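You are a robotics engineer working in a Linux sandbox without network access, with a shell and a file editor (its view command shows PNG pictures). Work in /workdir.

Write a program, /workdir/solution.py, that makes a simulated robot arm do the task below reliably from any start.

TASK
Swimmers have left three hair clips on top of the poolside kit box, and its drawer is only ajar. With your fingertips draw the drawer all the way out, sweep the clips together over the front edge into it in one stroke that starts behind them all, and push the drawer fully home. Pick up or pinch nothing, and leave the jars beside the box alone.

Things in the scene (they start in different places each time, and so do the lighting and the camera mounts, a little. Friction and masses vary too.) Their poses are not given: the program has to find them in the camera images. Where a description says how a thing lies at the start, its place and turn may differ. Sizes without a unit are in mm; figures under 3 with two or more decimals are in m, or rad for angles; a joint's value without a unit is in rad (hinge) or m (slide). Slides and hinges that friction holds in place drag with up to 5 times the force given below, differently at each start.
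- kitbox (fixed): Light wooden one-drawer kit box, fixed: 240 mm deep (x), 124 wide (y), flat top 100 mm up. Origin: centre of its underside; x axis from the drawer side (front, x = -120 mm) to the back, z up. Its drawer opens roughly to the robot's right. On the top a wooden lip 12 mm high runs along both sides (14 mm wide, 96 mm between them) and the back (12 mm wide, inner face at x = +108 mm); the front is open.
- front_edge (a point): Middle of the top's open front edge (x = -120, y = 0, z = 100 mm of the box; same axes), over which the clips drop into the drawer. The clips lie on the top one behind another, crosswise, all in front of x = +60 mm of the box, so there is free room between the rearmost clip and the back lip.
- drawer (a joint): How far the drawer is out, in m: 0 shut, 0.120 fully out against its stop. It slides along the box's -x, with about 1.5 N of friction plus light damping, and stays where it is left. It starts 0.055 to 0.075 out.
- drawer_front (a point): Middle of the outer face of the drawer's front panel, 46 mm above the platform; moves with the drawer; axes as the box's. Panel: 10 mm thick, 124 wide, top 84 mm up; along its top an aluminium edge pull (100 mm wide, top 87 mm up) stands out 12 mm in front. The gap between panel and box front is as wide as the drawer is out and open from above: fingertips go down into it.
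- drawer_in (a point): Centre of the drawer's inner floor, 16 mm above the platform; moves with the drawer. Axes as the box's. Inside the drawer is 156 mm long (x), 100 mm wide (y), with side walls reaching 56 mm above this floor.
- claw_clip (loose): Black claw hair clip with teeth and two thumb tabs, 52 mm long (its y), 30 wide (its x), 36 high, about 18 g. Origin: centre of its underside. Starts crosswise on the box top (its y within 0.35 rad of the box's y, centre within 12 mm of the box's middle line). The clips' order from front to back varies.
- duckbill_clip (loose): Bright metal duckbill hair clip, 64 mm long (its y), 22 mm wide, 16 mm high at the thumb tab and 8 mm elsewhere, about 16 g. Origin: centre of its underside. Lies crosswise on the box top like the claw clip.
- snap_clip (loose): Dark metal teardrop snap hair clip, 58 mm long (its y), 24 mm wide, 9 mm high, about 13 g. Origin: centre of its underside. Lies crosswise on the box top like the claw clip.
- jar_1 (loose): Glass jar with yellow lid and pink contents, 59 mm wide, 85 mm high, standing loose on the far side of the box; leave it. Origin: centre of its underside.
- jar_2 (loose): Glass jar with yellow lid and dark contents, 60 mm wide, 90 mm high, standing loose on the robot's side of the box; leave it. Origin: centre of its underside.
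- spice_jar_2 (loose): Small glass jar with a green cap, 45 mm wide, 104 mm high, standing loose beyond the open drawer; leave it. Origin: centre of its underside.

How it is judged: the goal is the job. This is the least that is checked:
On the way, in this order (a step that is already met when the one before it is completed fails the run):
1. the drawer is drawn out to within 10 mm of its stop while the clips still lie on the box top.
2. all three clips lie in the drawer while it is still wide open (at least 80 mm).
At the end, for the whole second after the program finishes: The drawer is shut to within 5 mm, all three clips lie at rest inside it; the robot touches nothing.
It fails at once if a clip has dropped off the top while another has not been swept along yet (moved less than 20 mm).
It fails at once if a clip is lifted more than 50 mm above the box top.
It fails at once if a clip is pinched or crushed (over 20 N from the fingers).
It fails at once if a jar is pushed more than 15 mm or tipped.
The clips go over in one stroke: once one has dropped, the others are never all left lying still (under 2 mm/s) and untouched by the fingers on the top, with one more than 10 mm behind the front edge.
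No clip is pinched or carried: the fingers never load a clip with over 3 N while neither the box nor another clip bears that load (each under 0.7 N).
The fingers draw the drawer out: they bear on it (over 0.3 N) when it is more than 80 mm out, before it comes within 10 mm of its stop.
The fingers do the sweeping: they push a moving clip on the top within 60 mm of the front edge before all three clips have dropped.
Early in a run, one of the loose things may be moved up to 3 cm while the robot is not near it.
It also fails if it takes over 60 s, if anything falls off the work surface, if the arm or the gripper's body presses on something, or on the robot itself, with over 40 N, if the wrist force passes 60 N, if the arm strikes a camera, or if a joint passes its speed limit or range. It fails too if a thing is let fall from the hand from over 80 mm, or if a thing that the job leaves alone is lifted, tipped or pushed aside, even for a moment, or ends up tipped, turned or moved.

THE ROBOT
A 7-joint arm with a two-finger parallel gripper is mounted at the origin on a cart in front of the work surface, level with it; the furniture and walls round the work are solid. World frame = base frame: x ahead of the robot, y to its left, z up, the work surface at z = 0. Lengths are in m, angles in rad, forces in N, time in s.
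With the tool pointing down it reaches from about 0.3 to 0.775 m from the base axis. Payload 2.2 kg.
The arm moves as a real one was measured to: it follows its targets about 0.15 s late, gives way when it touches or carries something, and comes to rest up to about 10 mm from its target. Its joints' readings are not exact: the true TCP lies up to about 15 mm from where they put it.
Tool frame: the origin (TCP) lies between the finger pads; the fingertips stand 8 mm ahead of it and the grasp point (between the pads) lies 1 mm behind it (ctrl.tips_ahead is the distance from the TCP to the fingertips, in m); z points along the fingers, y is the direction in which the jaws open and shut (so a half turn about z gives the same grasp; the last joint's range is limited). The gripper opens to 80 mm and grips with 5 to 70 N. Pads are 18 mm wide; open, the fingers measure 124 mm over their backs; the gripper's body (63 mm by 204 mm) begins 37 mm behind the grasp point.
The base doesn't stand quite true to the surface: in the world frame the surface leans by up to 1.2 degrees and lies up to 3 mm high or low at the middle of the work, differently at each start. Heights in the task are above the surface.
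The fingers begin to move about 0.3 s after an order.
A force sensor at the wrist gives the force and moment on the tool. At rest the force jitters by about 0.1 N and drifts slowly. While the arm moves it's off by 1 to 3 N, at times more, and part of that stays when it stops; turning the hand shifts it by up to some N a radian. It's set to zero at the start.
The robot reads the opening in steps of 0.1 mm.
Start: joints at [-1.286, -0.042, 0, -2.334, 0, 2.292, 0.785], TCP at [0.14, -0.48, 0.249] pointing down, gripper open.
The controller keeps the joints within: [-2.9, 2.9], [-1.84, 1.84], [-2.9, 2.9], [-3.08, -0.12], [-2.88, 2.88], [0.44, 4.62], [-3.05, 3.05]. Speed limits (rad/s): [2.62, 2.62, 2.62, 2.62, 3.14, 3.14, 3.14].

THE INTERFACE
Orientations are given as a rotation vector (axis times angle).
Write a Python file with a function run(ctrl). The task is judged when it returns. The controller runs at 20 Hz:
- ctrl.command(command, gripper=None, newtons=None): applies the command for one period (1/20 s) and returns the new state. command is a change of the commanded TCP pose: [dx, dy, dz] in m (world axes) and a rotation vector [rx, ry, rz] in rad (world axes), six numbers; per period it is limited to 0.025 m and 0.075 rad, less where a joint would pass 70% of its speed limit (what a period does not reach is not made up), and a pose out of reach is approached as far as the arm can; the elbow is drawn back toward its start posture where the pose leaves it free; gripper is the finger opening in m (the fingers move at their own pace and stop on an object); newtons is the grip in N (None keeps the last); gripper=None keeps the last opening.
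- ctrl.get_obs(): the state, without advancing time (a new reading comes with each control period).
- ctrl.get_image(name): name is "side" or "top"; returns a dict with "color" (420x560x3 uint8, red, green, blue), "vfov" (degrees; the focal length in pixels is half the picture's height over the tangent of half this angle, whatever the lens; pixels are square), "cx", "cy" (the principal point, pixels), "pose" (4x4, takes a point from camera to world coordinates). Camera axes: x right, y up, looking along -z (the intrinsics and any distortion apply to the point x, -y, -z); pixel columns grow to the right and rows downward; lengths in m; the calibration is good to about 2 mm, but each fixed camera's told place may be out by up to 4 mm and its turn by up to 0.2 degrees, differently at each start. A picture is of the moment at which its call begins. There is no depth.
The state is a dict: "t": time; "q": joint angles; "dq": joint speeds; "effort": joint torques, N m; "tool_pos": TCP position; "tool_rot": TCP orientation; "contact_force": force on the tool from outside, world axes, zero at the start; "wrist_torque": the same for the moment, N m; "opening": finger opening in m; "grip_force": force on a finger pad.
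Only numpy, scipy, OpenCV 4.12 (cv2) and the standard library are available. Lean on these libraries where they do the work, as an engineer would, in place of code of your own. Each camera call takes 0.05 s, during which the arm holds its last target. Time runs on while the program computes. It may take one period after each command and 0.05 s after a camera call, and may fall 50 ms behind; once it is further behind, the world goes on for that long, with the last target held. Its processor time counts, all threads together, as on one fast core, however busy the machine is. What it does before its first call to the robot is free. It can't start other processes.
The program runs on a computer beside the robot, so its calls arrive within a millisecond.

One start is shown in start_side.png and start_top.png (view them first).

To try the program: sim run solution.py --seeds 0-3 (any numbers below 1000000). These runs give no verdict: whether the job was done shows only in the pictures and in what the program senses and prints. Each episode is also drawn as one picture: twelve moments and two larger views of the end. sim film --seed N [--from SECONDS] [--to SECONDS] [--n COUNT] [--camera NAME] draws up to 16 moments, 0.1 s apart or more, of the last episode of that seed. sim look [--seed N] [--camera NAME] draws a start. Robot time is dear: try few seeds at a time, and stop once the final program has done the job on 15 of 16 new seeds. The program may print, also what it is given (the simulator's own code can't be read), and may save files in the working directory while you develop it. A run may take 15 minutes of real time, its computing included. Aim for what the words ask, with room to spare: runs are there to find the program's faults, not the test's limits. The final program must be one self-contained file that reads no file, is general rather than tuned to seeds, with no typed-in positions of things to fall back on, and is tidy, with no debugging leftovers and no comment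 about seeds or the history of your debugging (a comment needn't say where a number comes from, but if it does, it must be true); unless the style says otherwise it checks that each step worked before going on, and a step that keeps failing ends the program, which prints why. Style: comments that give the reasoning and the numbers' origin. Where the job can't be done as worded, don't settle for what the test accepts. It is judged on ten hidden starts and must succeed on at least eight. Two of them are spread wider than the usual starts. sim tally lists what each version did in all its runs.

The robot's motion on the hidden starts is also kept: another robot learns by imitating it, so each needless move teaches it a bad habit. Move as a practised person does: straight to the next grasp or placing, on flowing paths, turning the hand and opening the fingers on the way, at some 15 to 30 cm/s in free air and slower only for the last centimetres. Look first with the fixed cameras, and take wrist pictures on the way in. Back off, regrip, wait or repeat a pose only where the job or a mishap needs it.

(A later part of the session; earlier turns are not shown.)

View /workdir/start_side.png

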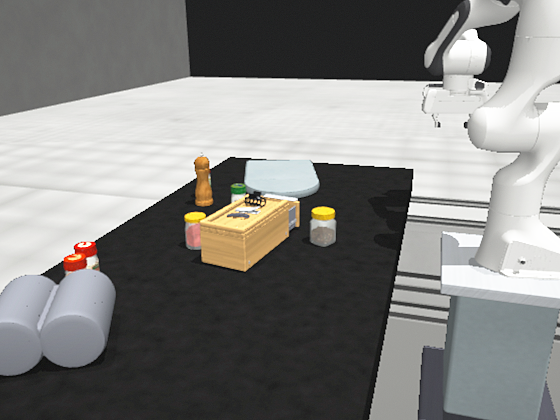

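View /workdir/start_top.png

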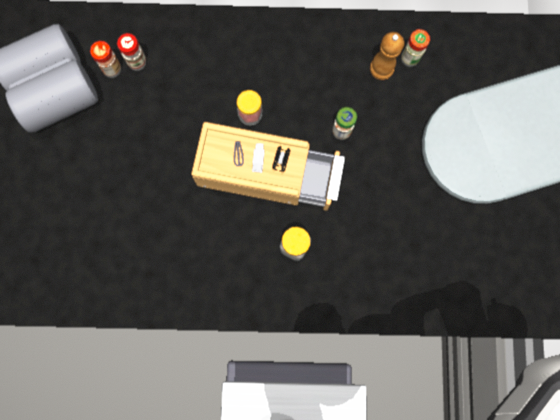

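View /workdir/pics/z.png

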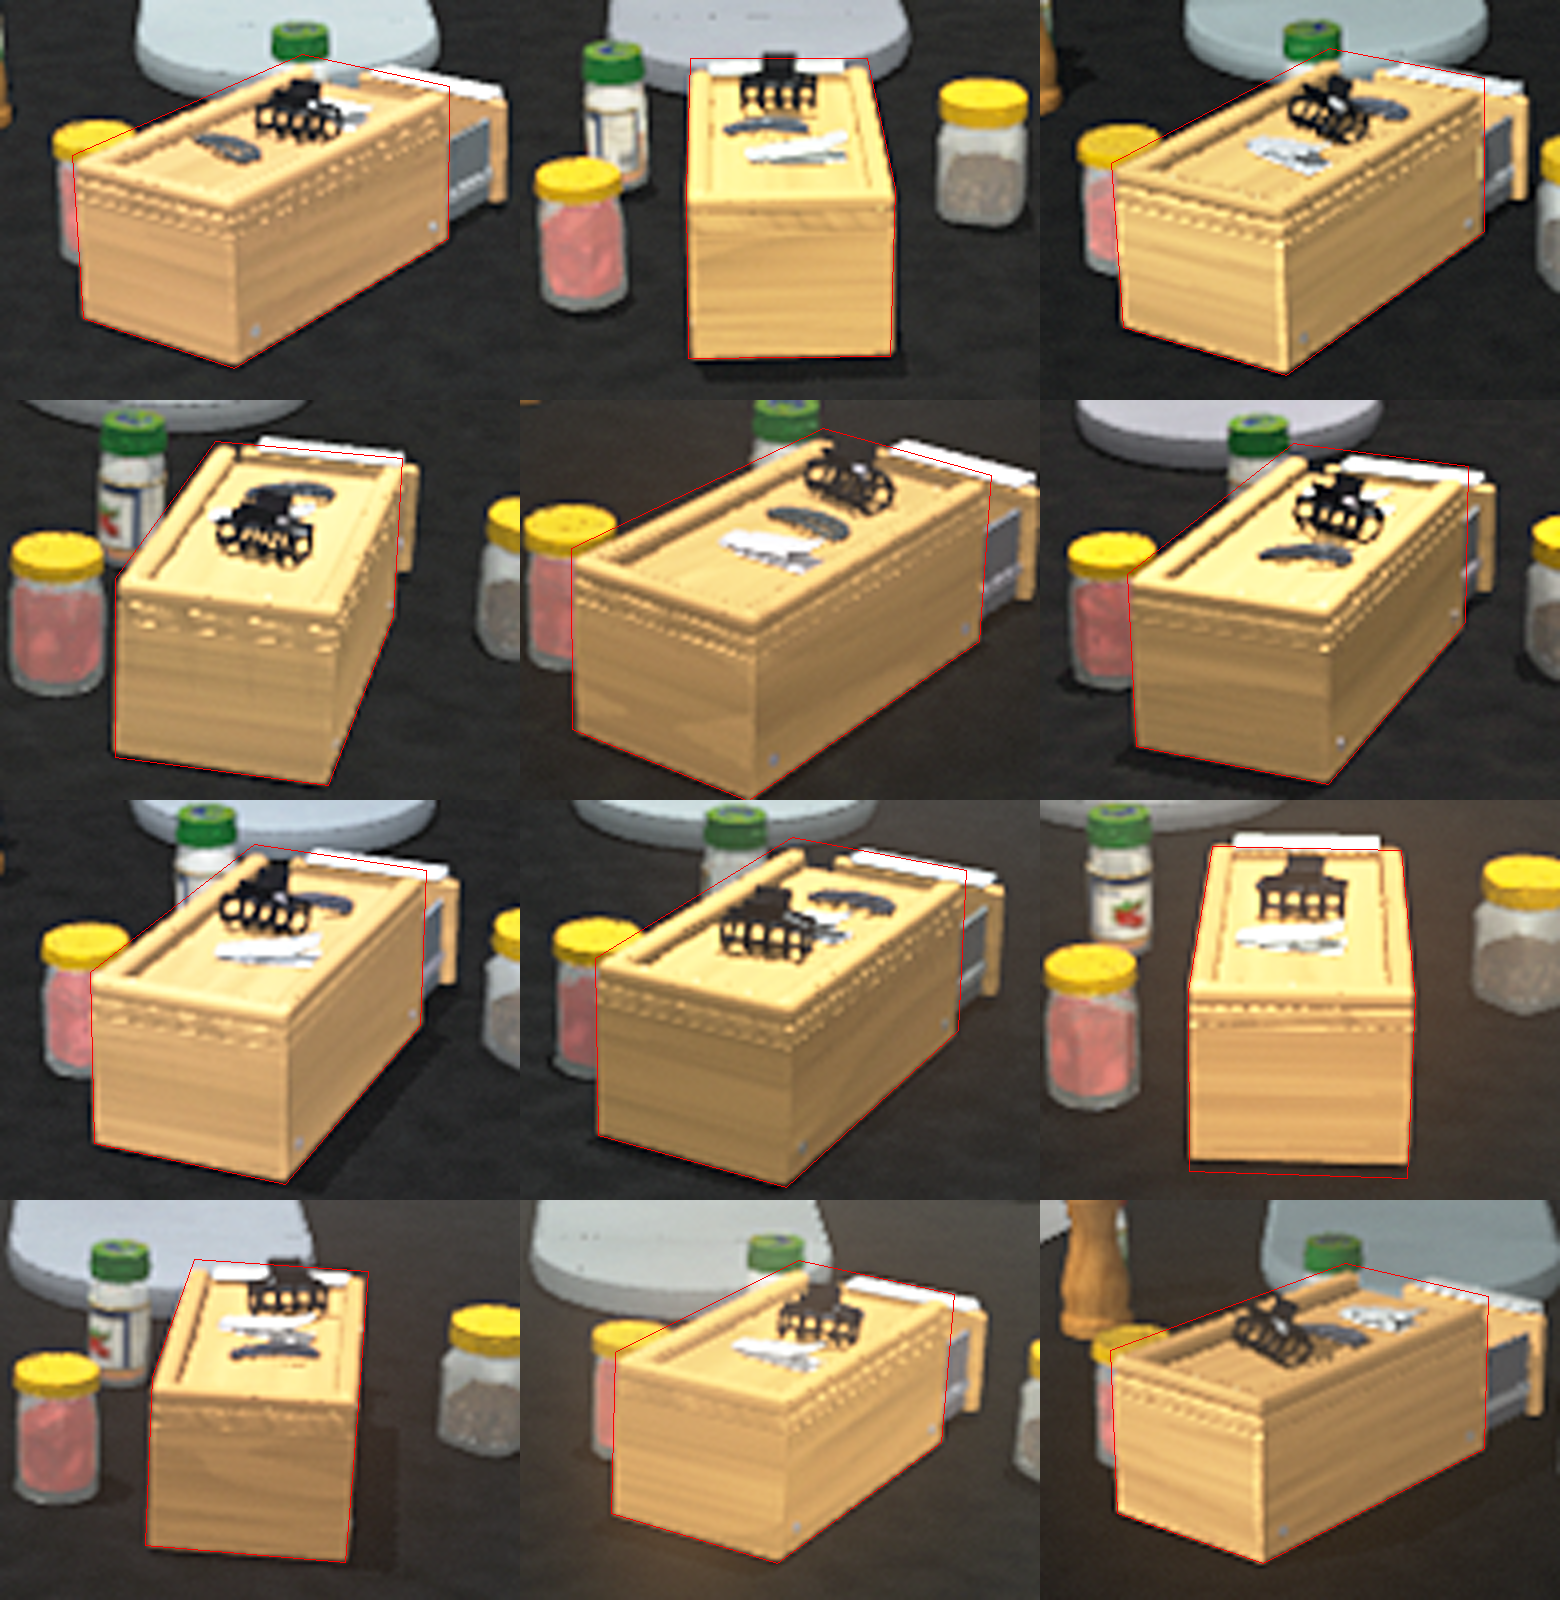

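```bash
cd /workdir; python3 - <<'E'
s=open('solution.py').read()
def R(a,b):
    global s
    assert s.count(a)==1,a
    s=s.replace(a,b)
R('''def fit_outline(rgb, corners_at, guess):''','''def fit_outline(rgb, corners_at, guess, lower_only=False):''')
R('''            along = np.linspace(0.1''','''            if lower_only and normal[1] < -0.4:
                continue
            along = np.linspace(0.1''')
R('''    side.centre += fit_outline(side.first, lambda shift: corners + shift, [0.0, 0.0])''','''    # From the side, the upper outline is confused by the clips and the drawer's panel.
    side.centre += fit_outline(side.first, lambda shift: corners + shift, [0.0, 0.0],
                               lower_only=True)''')
R('''    wood = warmth(plan_view(top, rgb, box, xs, ys, TOP_Z))
    # Shade leaves the wood about two thirds of its warmth; a clip leaves less than half.
    marks = (wood < 0.5 * np.percentile(wood, 70)).astype(np.uint8)
''','''    view = plan_view(top, rgb, box, xs, ys, TOP_Z)
    red = view[..., 0] + 1.0
    tint = warmth(view) / red
    # Clips are grey: far less tinted than the lit wood, or dark without the strong
    # tint (about 0.4) that the wood has in shade.
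    marks = ((tint < 0.5 * np.percentile(tint, 70))
             | ((red < 0.7 * np.percentile(red, 70)) & (tint < 0.3))).astype(np.uint8)
''')
R('def drawer_out(top, rgb, box):','def drawer_out(top, box):')
R('plan_view(top, rgb, box, PULL_X - outs','plan_view(top, top.first, box, PULL_X - outs')
R('drawer_out(self.top, self.top.first, self.box)','drawer_out(self.top, self.box)')
open('solution.py','w').write(s)
E
sed -i 's/drawer_out(top,top.first,box)/drawer_out(top,box)/; s/, drawer_out(top,im,box).round(3) if tag in(.over.,.e.) else ..)/)/' v.py; python3 v.py
cat > mkdev.sh <<'E'
cp solution.py dev.py; cat >> dev.py <<'F'

import pickle
_run=run; _L=dict(log=[],shots=[],ev=[]); _J=[]
_step=Arm.step
def _s(self,aim):
    _step(self,aim); _L['log'].append((self.obs['t'],aim.copy(),self.tips,self.force,self.trim+self.error,self.obs))
Arm.step=_s
_learn=Arm.learn
def _l(self,src,*a):
    _learn(self,src,*a)
    if not(src==2 and _L['ev'][-1][1]==2): _L['ev'].append((self.obs['t'],src,self.error.copy()))
Arm.learn=_l
_pic=Arm.picture
def _p(self,n):
    r=_pic(self,n); _L['shots'].append((n,)+r); return r
Arm.picture=_p
_ji=Job.__init__
def _i(self,c):
    _J.append(self); _ji(self,c)
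Job.__init__=_i
_sd=Job.slide_drawer
def _d(self,p,e,di):
    r=_sd(self,p,e,di); print(f"slide {di} {r} t={self.arm.obs['t']:.2f} miss={(self.arm.tips[0]-e)*1e3:.1f} f={self.arm.force[0]:.1f} yz={(self.arm.tips[1:]*1e3).round(1)}"); return r
Job.slide_drawer=_d
def run(ctrl):
    _run(ctrl); j=_J[0]
    print('box',j.box.origin[:2].round(3),round(np.arctan2(j.box.axes[1,0],j.box.axes[0,0]),2),'out',j.out.round(3),'| '.join(f"{t:.1f} {s} {(e*1e3).round(1)}" for t,s,e in _L['ev']),'end',(j.arm.error*1e3).round(1))
    _L.update(top=j.top.__dict__,side=j.side.__dict__,box=j.box.__dict__)
    n=f'/workdir/data/r_{j.box.origin[0]*1e3:.0f}_{j.box.origin[1]*1e3:.0f}.pkl'; pickle.dump(_L,open(n,'wb'))
F
E
sh mkdev.sh; sim run dev.py --seeds 3-4
```

```text
[0.5683 0.0452] 1.23 [1.5 0.1] 0.07 [[44.0, -12.0], [-2.0, 8.0], [-42.0, 11.0]] 0.021
[0.5394 0.0468] 1.884 [-0.1 -3.1] 0.067 [[38.0, 6.0], [-8.0, -12.0], [-55.0, -3.0]] 0.015
[0.5742 0.0713] 1.281 [-0.6  0.5] 0.058 [[46.0, 4.0], [-1.0, -2.0], [-56.0, 5.0]] 0.022
[0.4537 0.1171] 1.63 [-0.3 -1.3] 0.071 [[45.0, 2.0], [-5.0, -8.0], [-56.0, -15.0], [-67.0, 11.0]] 0.015
[0.5208 0.2152] 1.275 [-0.7 -2. ] 0.062 [[41.0, 9.0], [-5.0, 2.0], [-47.0, -5.0]] 0.019
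[0.4977 0.091 ] 1.416 [ 0.3 -2.1] 0.056 [[39.0, 12.0], [-3.0, 9.0], [-52.0, -1.0]] 0.016
[0.544  0.1057] 1.485 [ 0.7 -2.3] 0.065 [[42.0, 10.0], [-8.0, -13.0], [-53.0, 2.0]] 0.016
[0.4883 0.1093] 1.375 [ 1.  -2.6] 0.066 [[45.0, -1.0], [-1.0, 1.0], [-59.0, 10.0]] 0.018
[0.4442 0.1172] 1.774 [ 1.3 -4.5] 0.066 [[42.0, -6.0], [-8.0, -4.0], [-55.0, -2.0]] 0.017
[ 0.5059 -0.0087] 1.763 [0.9 1.2] 0.059 [[34.0, 8.0], [-5.0, -1.0], [-55.0, 6.0]] 0.018
[0.4953 0.001 ] 1.319 [ 0.1 -1.2] 0.06 [[42.0, 7.0], [-12.0, 9.0], [-54.0, -16.0]] 0.016
[0.6179 0.0419] 1.245 [-5.  -1.9] 0.065 [[48.0, -11.0], [-5.0, 3.0], [-55.0, 11.0]] 0.016
    [0.3288 3.9945] a [-1.5 -1. ] [[45.0, -11.0], [-2.0, 8.0], [-43.0, 11.0]]
    [0.6996 3.972 ] b [-1.  -0.5] [[45.0, -11.0], [-2.0, 8.0]]
    [0.7832 4.2954] c [-1.5 -0.5] [[45.0, -11.0], [-2.0, 8.0]]
    [0.6307 3.6882] d [-1.  0.] [[45.0, -11.0], [-2.0, 8.0]]
    [0.7113 3.8349] pull [-2.  0.] [[45.0, -12.0], [-2.0, 8.0], [-43.0, 11.0]]
    [0.6297 3.978 ] up [-1.5 -0.5] [[45.0, -12.0], [-2.0, 8.0], [-43.0, 11.0]]
    [1.6646 5.8692] over [0.5 0. ] [[-43.0, 11.0]]
    [1.8625 5.5869] e [0.5 0. ] [[-43.0, 11.0]]
    [1.6496 5.4448] touch [0.5 0. ] [[-43.0, 10.0]]
    [0.7594 4.1611] sweep [-1.  0.] []
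    [0.5269 4.1228] g [-2.  0.] []
    [0.6572 3.6261] push [-1.  0.] [[-111.0, -19.0]]
    [0.7205 4.0245] end [-1.5 -0.5] []
    [0.5389 1.7995] a [-4.   3.5] [[38.0, 7.0], [-8.0, -12.0], [-57.0, -3.0]]
    [0.9048 1.7327] b [-3.5  3.5] [[38.0, 7.0]]
    [1.1391 1.6643] c [-3.5  3.5] [[38.0, 7.0]]
    [1.2527 0.8929] d [-3.5  3.5] [[38.0, 7.0]]
    [0.9317 1.4604] pull [-4.   3.5] [[38.0, 7.0], [-8.0, -12.0], [-57.0, -3.0]]
    [0.9104 2.0221] up [-4.   3.5] [[38.0, 7.0], [-8.0, -12.0]]
    [1.8958 1.7511] over [-1.5  2.5] [[-8.0, -12.0], [-56.0, -3.0]]
    [1.9761 1.8742] e [-1.5  3. ] [[-8.0, -12.0], [-55.0, -3.0]]
    [1.9105 1.6524] touch [-1.5  2.5] [[-8.0, -12.0], [-56.0, -3.0]]
    [1.2043 1.8982] sweep [-3.5  3.5] []
    [0.95   1.6236] g [-4.   3.5] []
    [1.3132 1.9832] push [-3.   3.5] []
    [0.8845 1.8665] end [-4.   3.5] []
seed 3: ran (5.75 s)
  peaks (forces smoothed over 0.04 s; joint_speed as a share of its limit): {'wrist_N': 34.0, 'joint_speed': 0.29}
  printed:
    slide -1 True t=4.05 miss=-4.1 f=13.7 yz=[-0.9 70.7]
    Stopped: the fingers struck something on the way round the drawer.
    box [0.454 0.117] 1.63 out 0.071 2.1 side [ 0.4  3.6 -3. ]| 2.2 top [-1.9  2.9 -3.5]| 4.0 0 [ 2.2  3.3 -2.3]| 4.3 2 [ 2.6  4.3 24.6] end [ 2.6  4.3 24.6]
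seed 4: ran (6.05 s)
  peaks (forces smoothed over 0.04 s; joint_speed as a share of its limit): {'wrist_N': 38.26, 'joint_speed': 0.38}
  printed:
    slide -1 True t=4.50 miss=-2.5 f=12.2 yz=[ 2.5 73.8]
    Stopped: the fingers struck something on the way round the drawer.
    box [0.521 0.215] 1.28 out 0.062 2.5 side [  1.7   3.8 -11. ]| 2.5 top [ -0.1   3.  -11.6]| 4.5 0 [  2.4   4.1 -10.8]| 4.6 2 [ 2.8  7.7 13.4] end [ 2.8  7.7 13.4]
seed 3 drawn, picture: /workdir/pics/film_16_3.png
seed 4 drawn, picture: /workdir/pics/film_16_4.png
2 run
```

```bash
cd /workdir; cat > v2.py <<'E'
from solution import *
import pickle
D=[pickle.load(open(f'data/s{i}.pkl','rb')) for i in range(12)]
o=[]
for d in D:
    top=Camera(d['top']);box=find_box(top)
    xs = np.arange(FRONT_X + 0.006, BACK_LIP_X - 0.004, 0.001);ys = np.arange(-0.046, 0.0565, 0.001)
    view=plan_view(top,top.first,box,xs,ys,.1);red=view[...,0]+1.;tint=warmth(view)/red
    thin=cv2.morphologyEx(view[...,0],cv2.MORPH_BLACKHAT,np.ones((11,11)))
    m=((tint < 0.5 * np.percentile(tint, 70))|((thin>50)&(tint<np.percentile(tint,70)+.05)))
    g=lambda a:np.dstack([np.clip(a,0,255).astype(np.uint8)]*3)
    o.append(np.hstack([view[...,::-1],g(tint*400),g(thin*2.),g(m*255)]))
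cv2.imwrite('pics/z.png',np.hstack([np.vstack(o[:6]),np.vstack(o[6:])]))
E
python3 v2.py
```

View /workdir/pics/z.png

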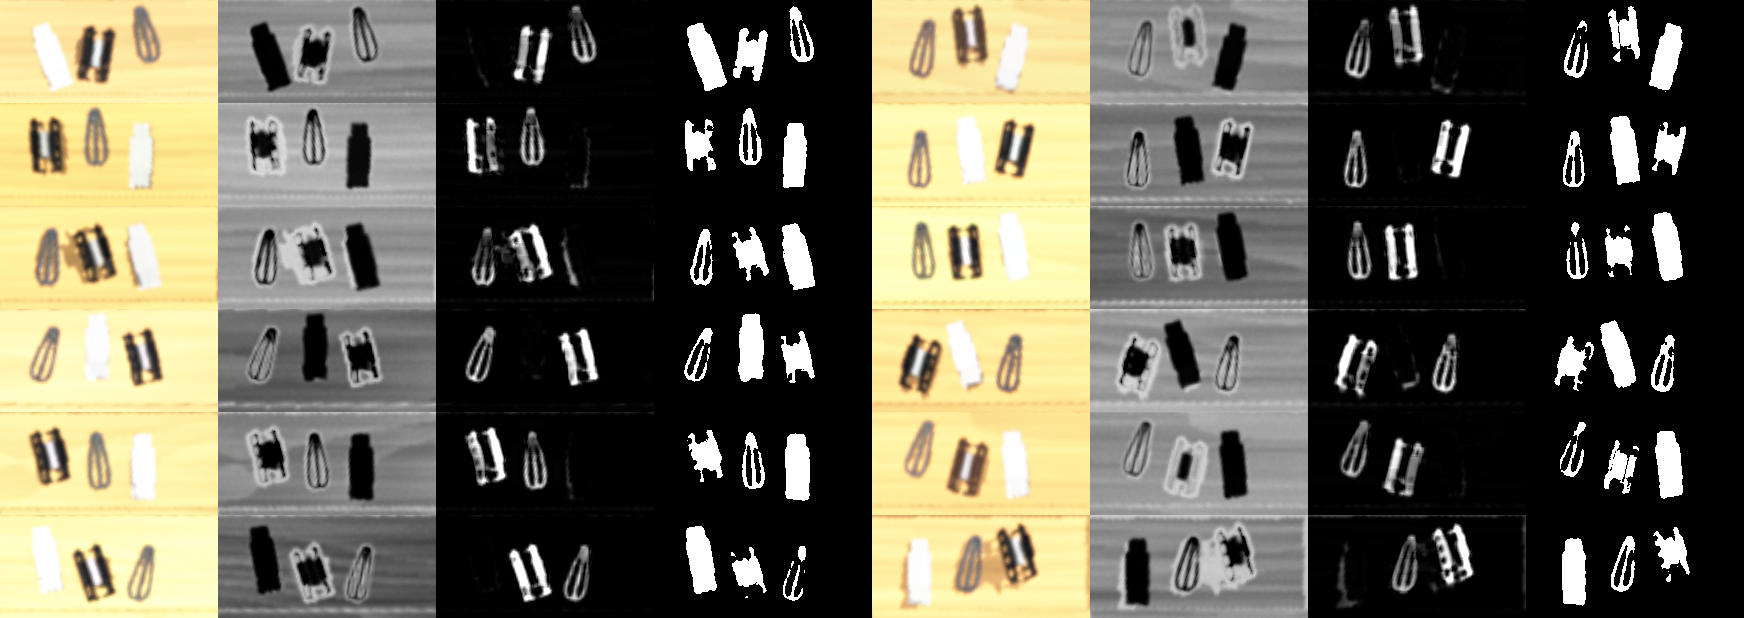

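```bash
cd /workdir; python3 - <<'E'
s=open('solution.py').read()
def R(a,b):
    global s
    assert s.count(a)==1,a
    s=s.replace(a,b)
a=s.index("    red = view[..., 0] + 1.0"); b=s.index("    marks = cv2.morphologyEx(marks, cv2.MORPH_CLOSE")
s=s[:a]+'''    tint = warmth(view) / (view[..., 0] + 1.0)
    # Clips are grey. Their thin dark wires blur into the wood, so these are added where
    # they join a grey spot and lack the strong tint (0.4 and more) of wood in shade.
    grey = tint < 0.6 * np.percentile(tint, 70)
    wires = (cv2.morphologyEx(view[..., 0], cv2.MORPH_BLACKHAT, np.ones((11, 11))) > 40) & (tint < 0.38)
    marks = ndimage.binary_propagation(grey, mask=grey | wires).astype(np.uint8)
'''+s[b:]
R('''                if arm.tips[2] > TOP_Z + 0.020:
''','''                if not looked:
                    continue
                if arm.tips[2] > TOP_Z + 0.020:
''')
R("np.median(free_forces[-15:], axis=0)","np.median(free_forces, axis=0)")
open('solution.py','w').write(s)
E
python3 v.py | cut -c1-130; sh mkdev.sh; sim run dev.py --seeds 3-4
```

```text
[0.5683 0.0452] 1.23 [1.5 0.1] 0.07 [[45.0, -12.0], [-2.0, 8.0], [-42.0, 11.0]] 0.024
[0.5394 0.0468] 1.884 [-0.1 -3.1] 0.067 [[38.0, 6.0], [-7.0, -13.0], [-55.0, -4.0]] 0.015
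[0.5742 0.0713] 1.281 [-0.6  0.5] 0.058 [[47.0, 5.0], [-1.0, -1.0], [-56.0, 5.0]] 0.024
[0.4537 0.1171] 1.63 [-0.3 -1.3] 0.071 [[46.0, 1.0], [-4.0, -8.0], [-55.0, -1.0]] 0.014
[0.5208 0.2152] 1.275 [-0.7 -2. ] 0.062 [[42.0, 9.0], [-4.0, 3.0], [-47.0, -4.0]] 0.017
[0.4977 0.091 ] 1.416 [ 0.3 -2.1] 0.056 [[38.0, 12.0], [-2.0, 11.0], [-52.0, -1.0]] 0.014
[0.544  0.1057] 1.485 [ 0.7 -2.3] 0.065 [[42.0, 11.0], [-7.0, -12.0], [-53.0, 3.0]] 0.016
[0.4883 0.1093] 1.375 [ 1.  -2.6] 0.066 [[45.0, -1.0], [-1.0, 1.0], [-56.0, 10.0]] 0.015
[0.4442 0.1172] 1.774 [ 1.3 -4.5] 0.066 [[43.0, -6.0], [-8.0, 0.0], [-52.0, -2.0]] 0.016
[ 0.5059 -0.0087] 1.763 [0.9 1.2] 0.059 [[34.0, 7.0], [-4.0, -1.0], [-50.0, 6.0]] 0.014
[0.4953 0.001 ] 1.319 [ 0.1 -1.2] 0.06 [[43.0, 6.0], [-12.0, 9.0], [-55.0, -9.0]] 0.016
[0.6179 0.0419] 1.245 [-5.  -1.9] 0.065 [[48.0, -11.0], [-6.0, 3.0], [-54.0, 11.0]] 0.017
    [0.3288 3.9945] a [-1.5 -1. ] [[45.0, -12.0], [-2.0, 8.0], [-42.0, 11.0]]
    [0.6996 3.972 ] b [-1.  -0.5] [[45.0, -12.0], [-2.0, 8.0]]
    [0.7832 4.2954] c [-1.5 -0.5] [[45.0, -12.0], [-2.0, 8.0]]
    [0.6307 3.6882] d [-1.  0.] [[45.0, -12.0], [-2.0, 8.0]]
    [0.7113 3.8349] pull [-2.  0.] [[45.0, -12.0], [-2.0, 8.0], [-42.0, 11.0]]
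    [0.6297 3.978 ] up [-1.5 -0.5] [[45.0, -12.0], [-2.0, 8.0], [-42.0, 11.0]]
    [1.6646 5.8692] over [0.5 0. ] [[-44.0, 10.0]]
    [1.8625 5.5869] e [0.5 0. ] [[-44.0, 11.0]]
    [1.6496 5.4448] touch [0.5 0. ] [[-43.0, 11.0]]
    [0.7594 4.1611] sweep [-1.  0.] []
    [0.5269 4.1228] g [-2.  0.] []
    [0.6572 3.6261] push [-1.  0.] [[-111.0, -20.0]]
    [0.7205 4.0245] end [-1.5 -0.5] []
    [0.5389 1.7995] a [-4.   3.5] [[38.0, 6.0], [-7.0, -13.0], [-55.0, -4.0]]
    [0.9048 1.7327] b [-3.5  3.5] [[38.0, 6.0]]
    [1.1391 1.6643] c [-3.5  3.5] [[38.0, 6.0]]
    [1.2527 0.8929] d [-3.5  3.5] [[38.0, 6.0]]
    [0.9317 1.4604] pull [-4.   3.5] [[38.0, 6.0], [-7.0, -13.0], [-57.0, -4.0]]
    [0.9104 2.0221] up [-4.   3.5] [[38.0, 7.0], [-7.0, -13.0]]
    [1.8958 1.7511] over [-1.5  2.5] [[-7.0, -13.0], [-55.0, -4.0]]
    [1.9761 1.8742] e [-1.5  3. ] [[-7.0, -13.0], [-55.0, -4.0]]
    [1.9105 1.6524] touch [-1.5  2.5] [[-7.0, -13.0], [-54.0, -4.0]]
    [1.2043 1.8982] sweep [-3.5  3.5] []
    [0.95   1.6236] g [-4.   3.5] []
    [1.3132 1.9832] push [-3.   3.5] []
    [0.8845 1.8665] end [-4.   3.5] []
seed 3: ran (13.65 s)
  peaks (forces smoothed over 0.04 s; joint_speed as a share of its limit): {'wrist_N': 29.29, 'joint_speed': 0.31}
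  printed:
    slide -1 True t=4.05 miss=-4.1 f=13.7 yz=[-0.9 70.7]
    slide 1 True t=11.35 miss=2.2 f=-11.9 yz=[-2.  74.7]
    Done: the top is clear and the drawer is home.
    box [0.454 0.117] 1.63 out 0.071 2.1 side [ 0.4  3.6 -3. ]| 2.2 top [-1.9  2.9 -3.5]| 4.0 0 [ 2.2  3.3 -2.3]| 6.0 side [ 2.2  5.3 -2.3]| 6.6 2 [ 2.2  5.3 -2.9] end [ 2.2  5.3 -2.2]
seed 4: ran (14.25 s)
  peaks (forces smoothed over 0.04 s; joint_speed as a share of its limit): {'wrist_N': 19.41, 'joint_speed': 0.59}
  printed:
    slide -1 True t=4.50 miss=-2.5 f=12.2 yz=[ 2.5 73.8]
    slide 1 True t=11.95 miss=2.3 f=-10.9 yz=[-2.9 71.4]
    Done: the top is clear and the drawer is home.
    box [0.521 0.215] 1.28 out 0.062 2.5 side [  1.7   3.8 -11. ]| 2.5 top [ -0.1   3.  -11.6]| 4.5 0 [  2.4   4.1 -10.8]| 6.5 side [  2.4   6.6 -12. ]| 7.2 2 [  2.4   7.  -10.2] end [ 2.4  7.2 -9.8]
seed 3 drawn, picture: /workdir/pics/film_18_3.png
seed 4 drawn, picture: /workdir/pics/film_18_4.png
2 run
```

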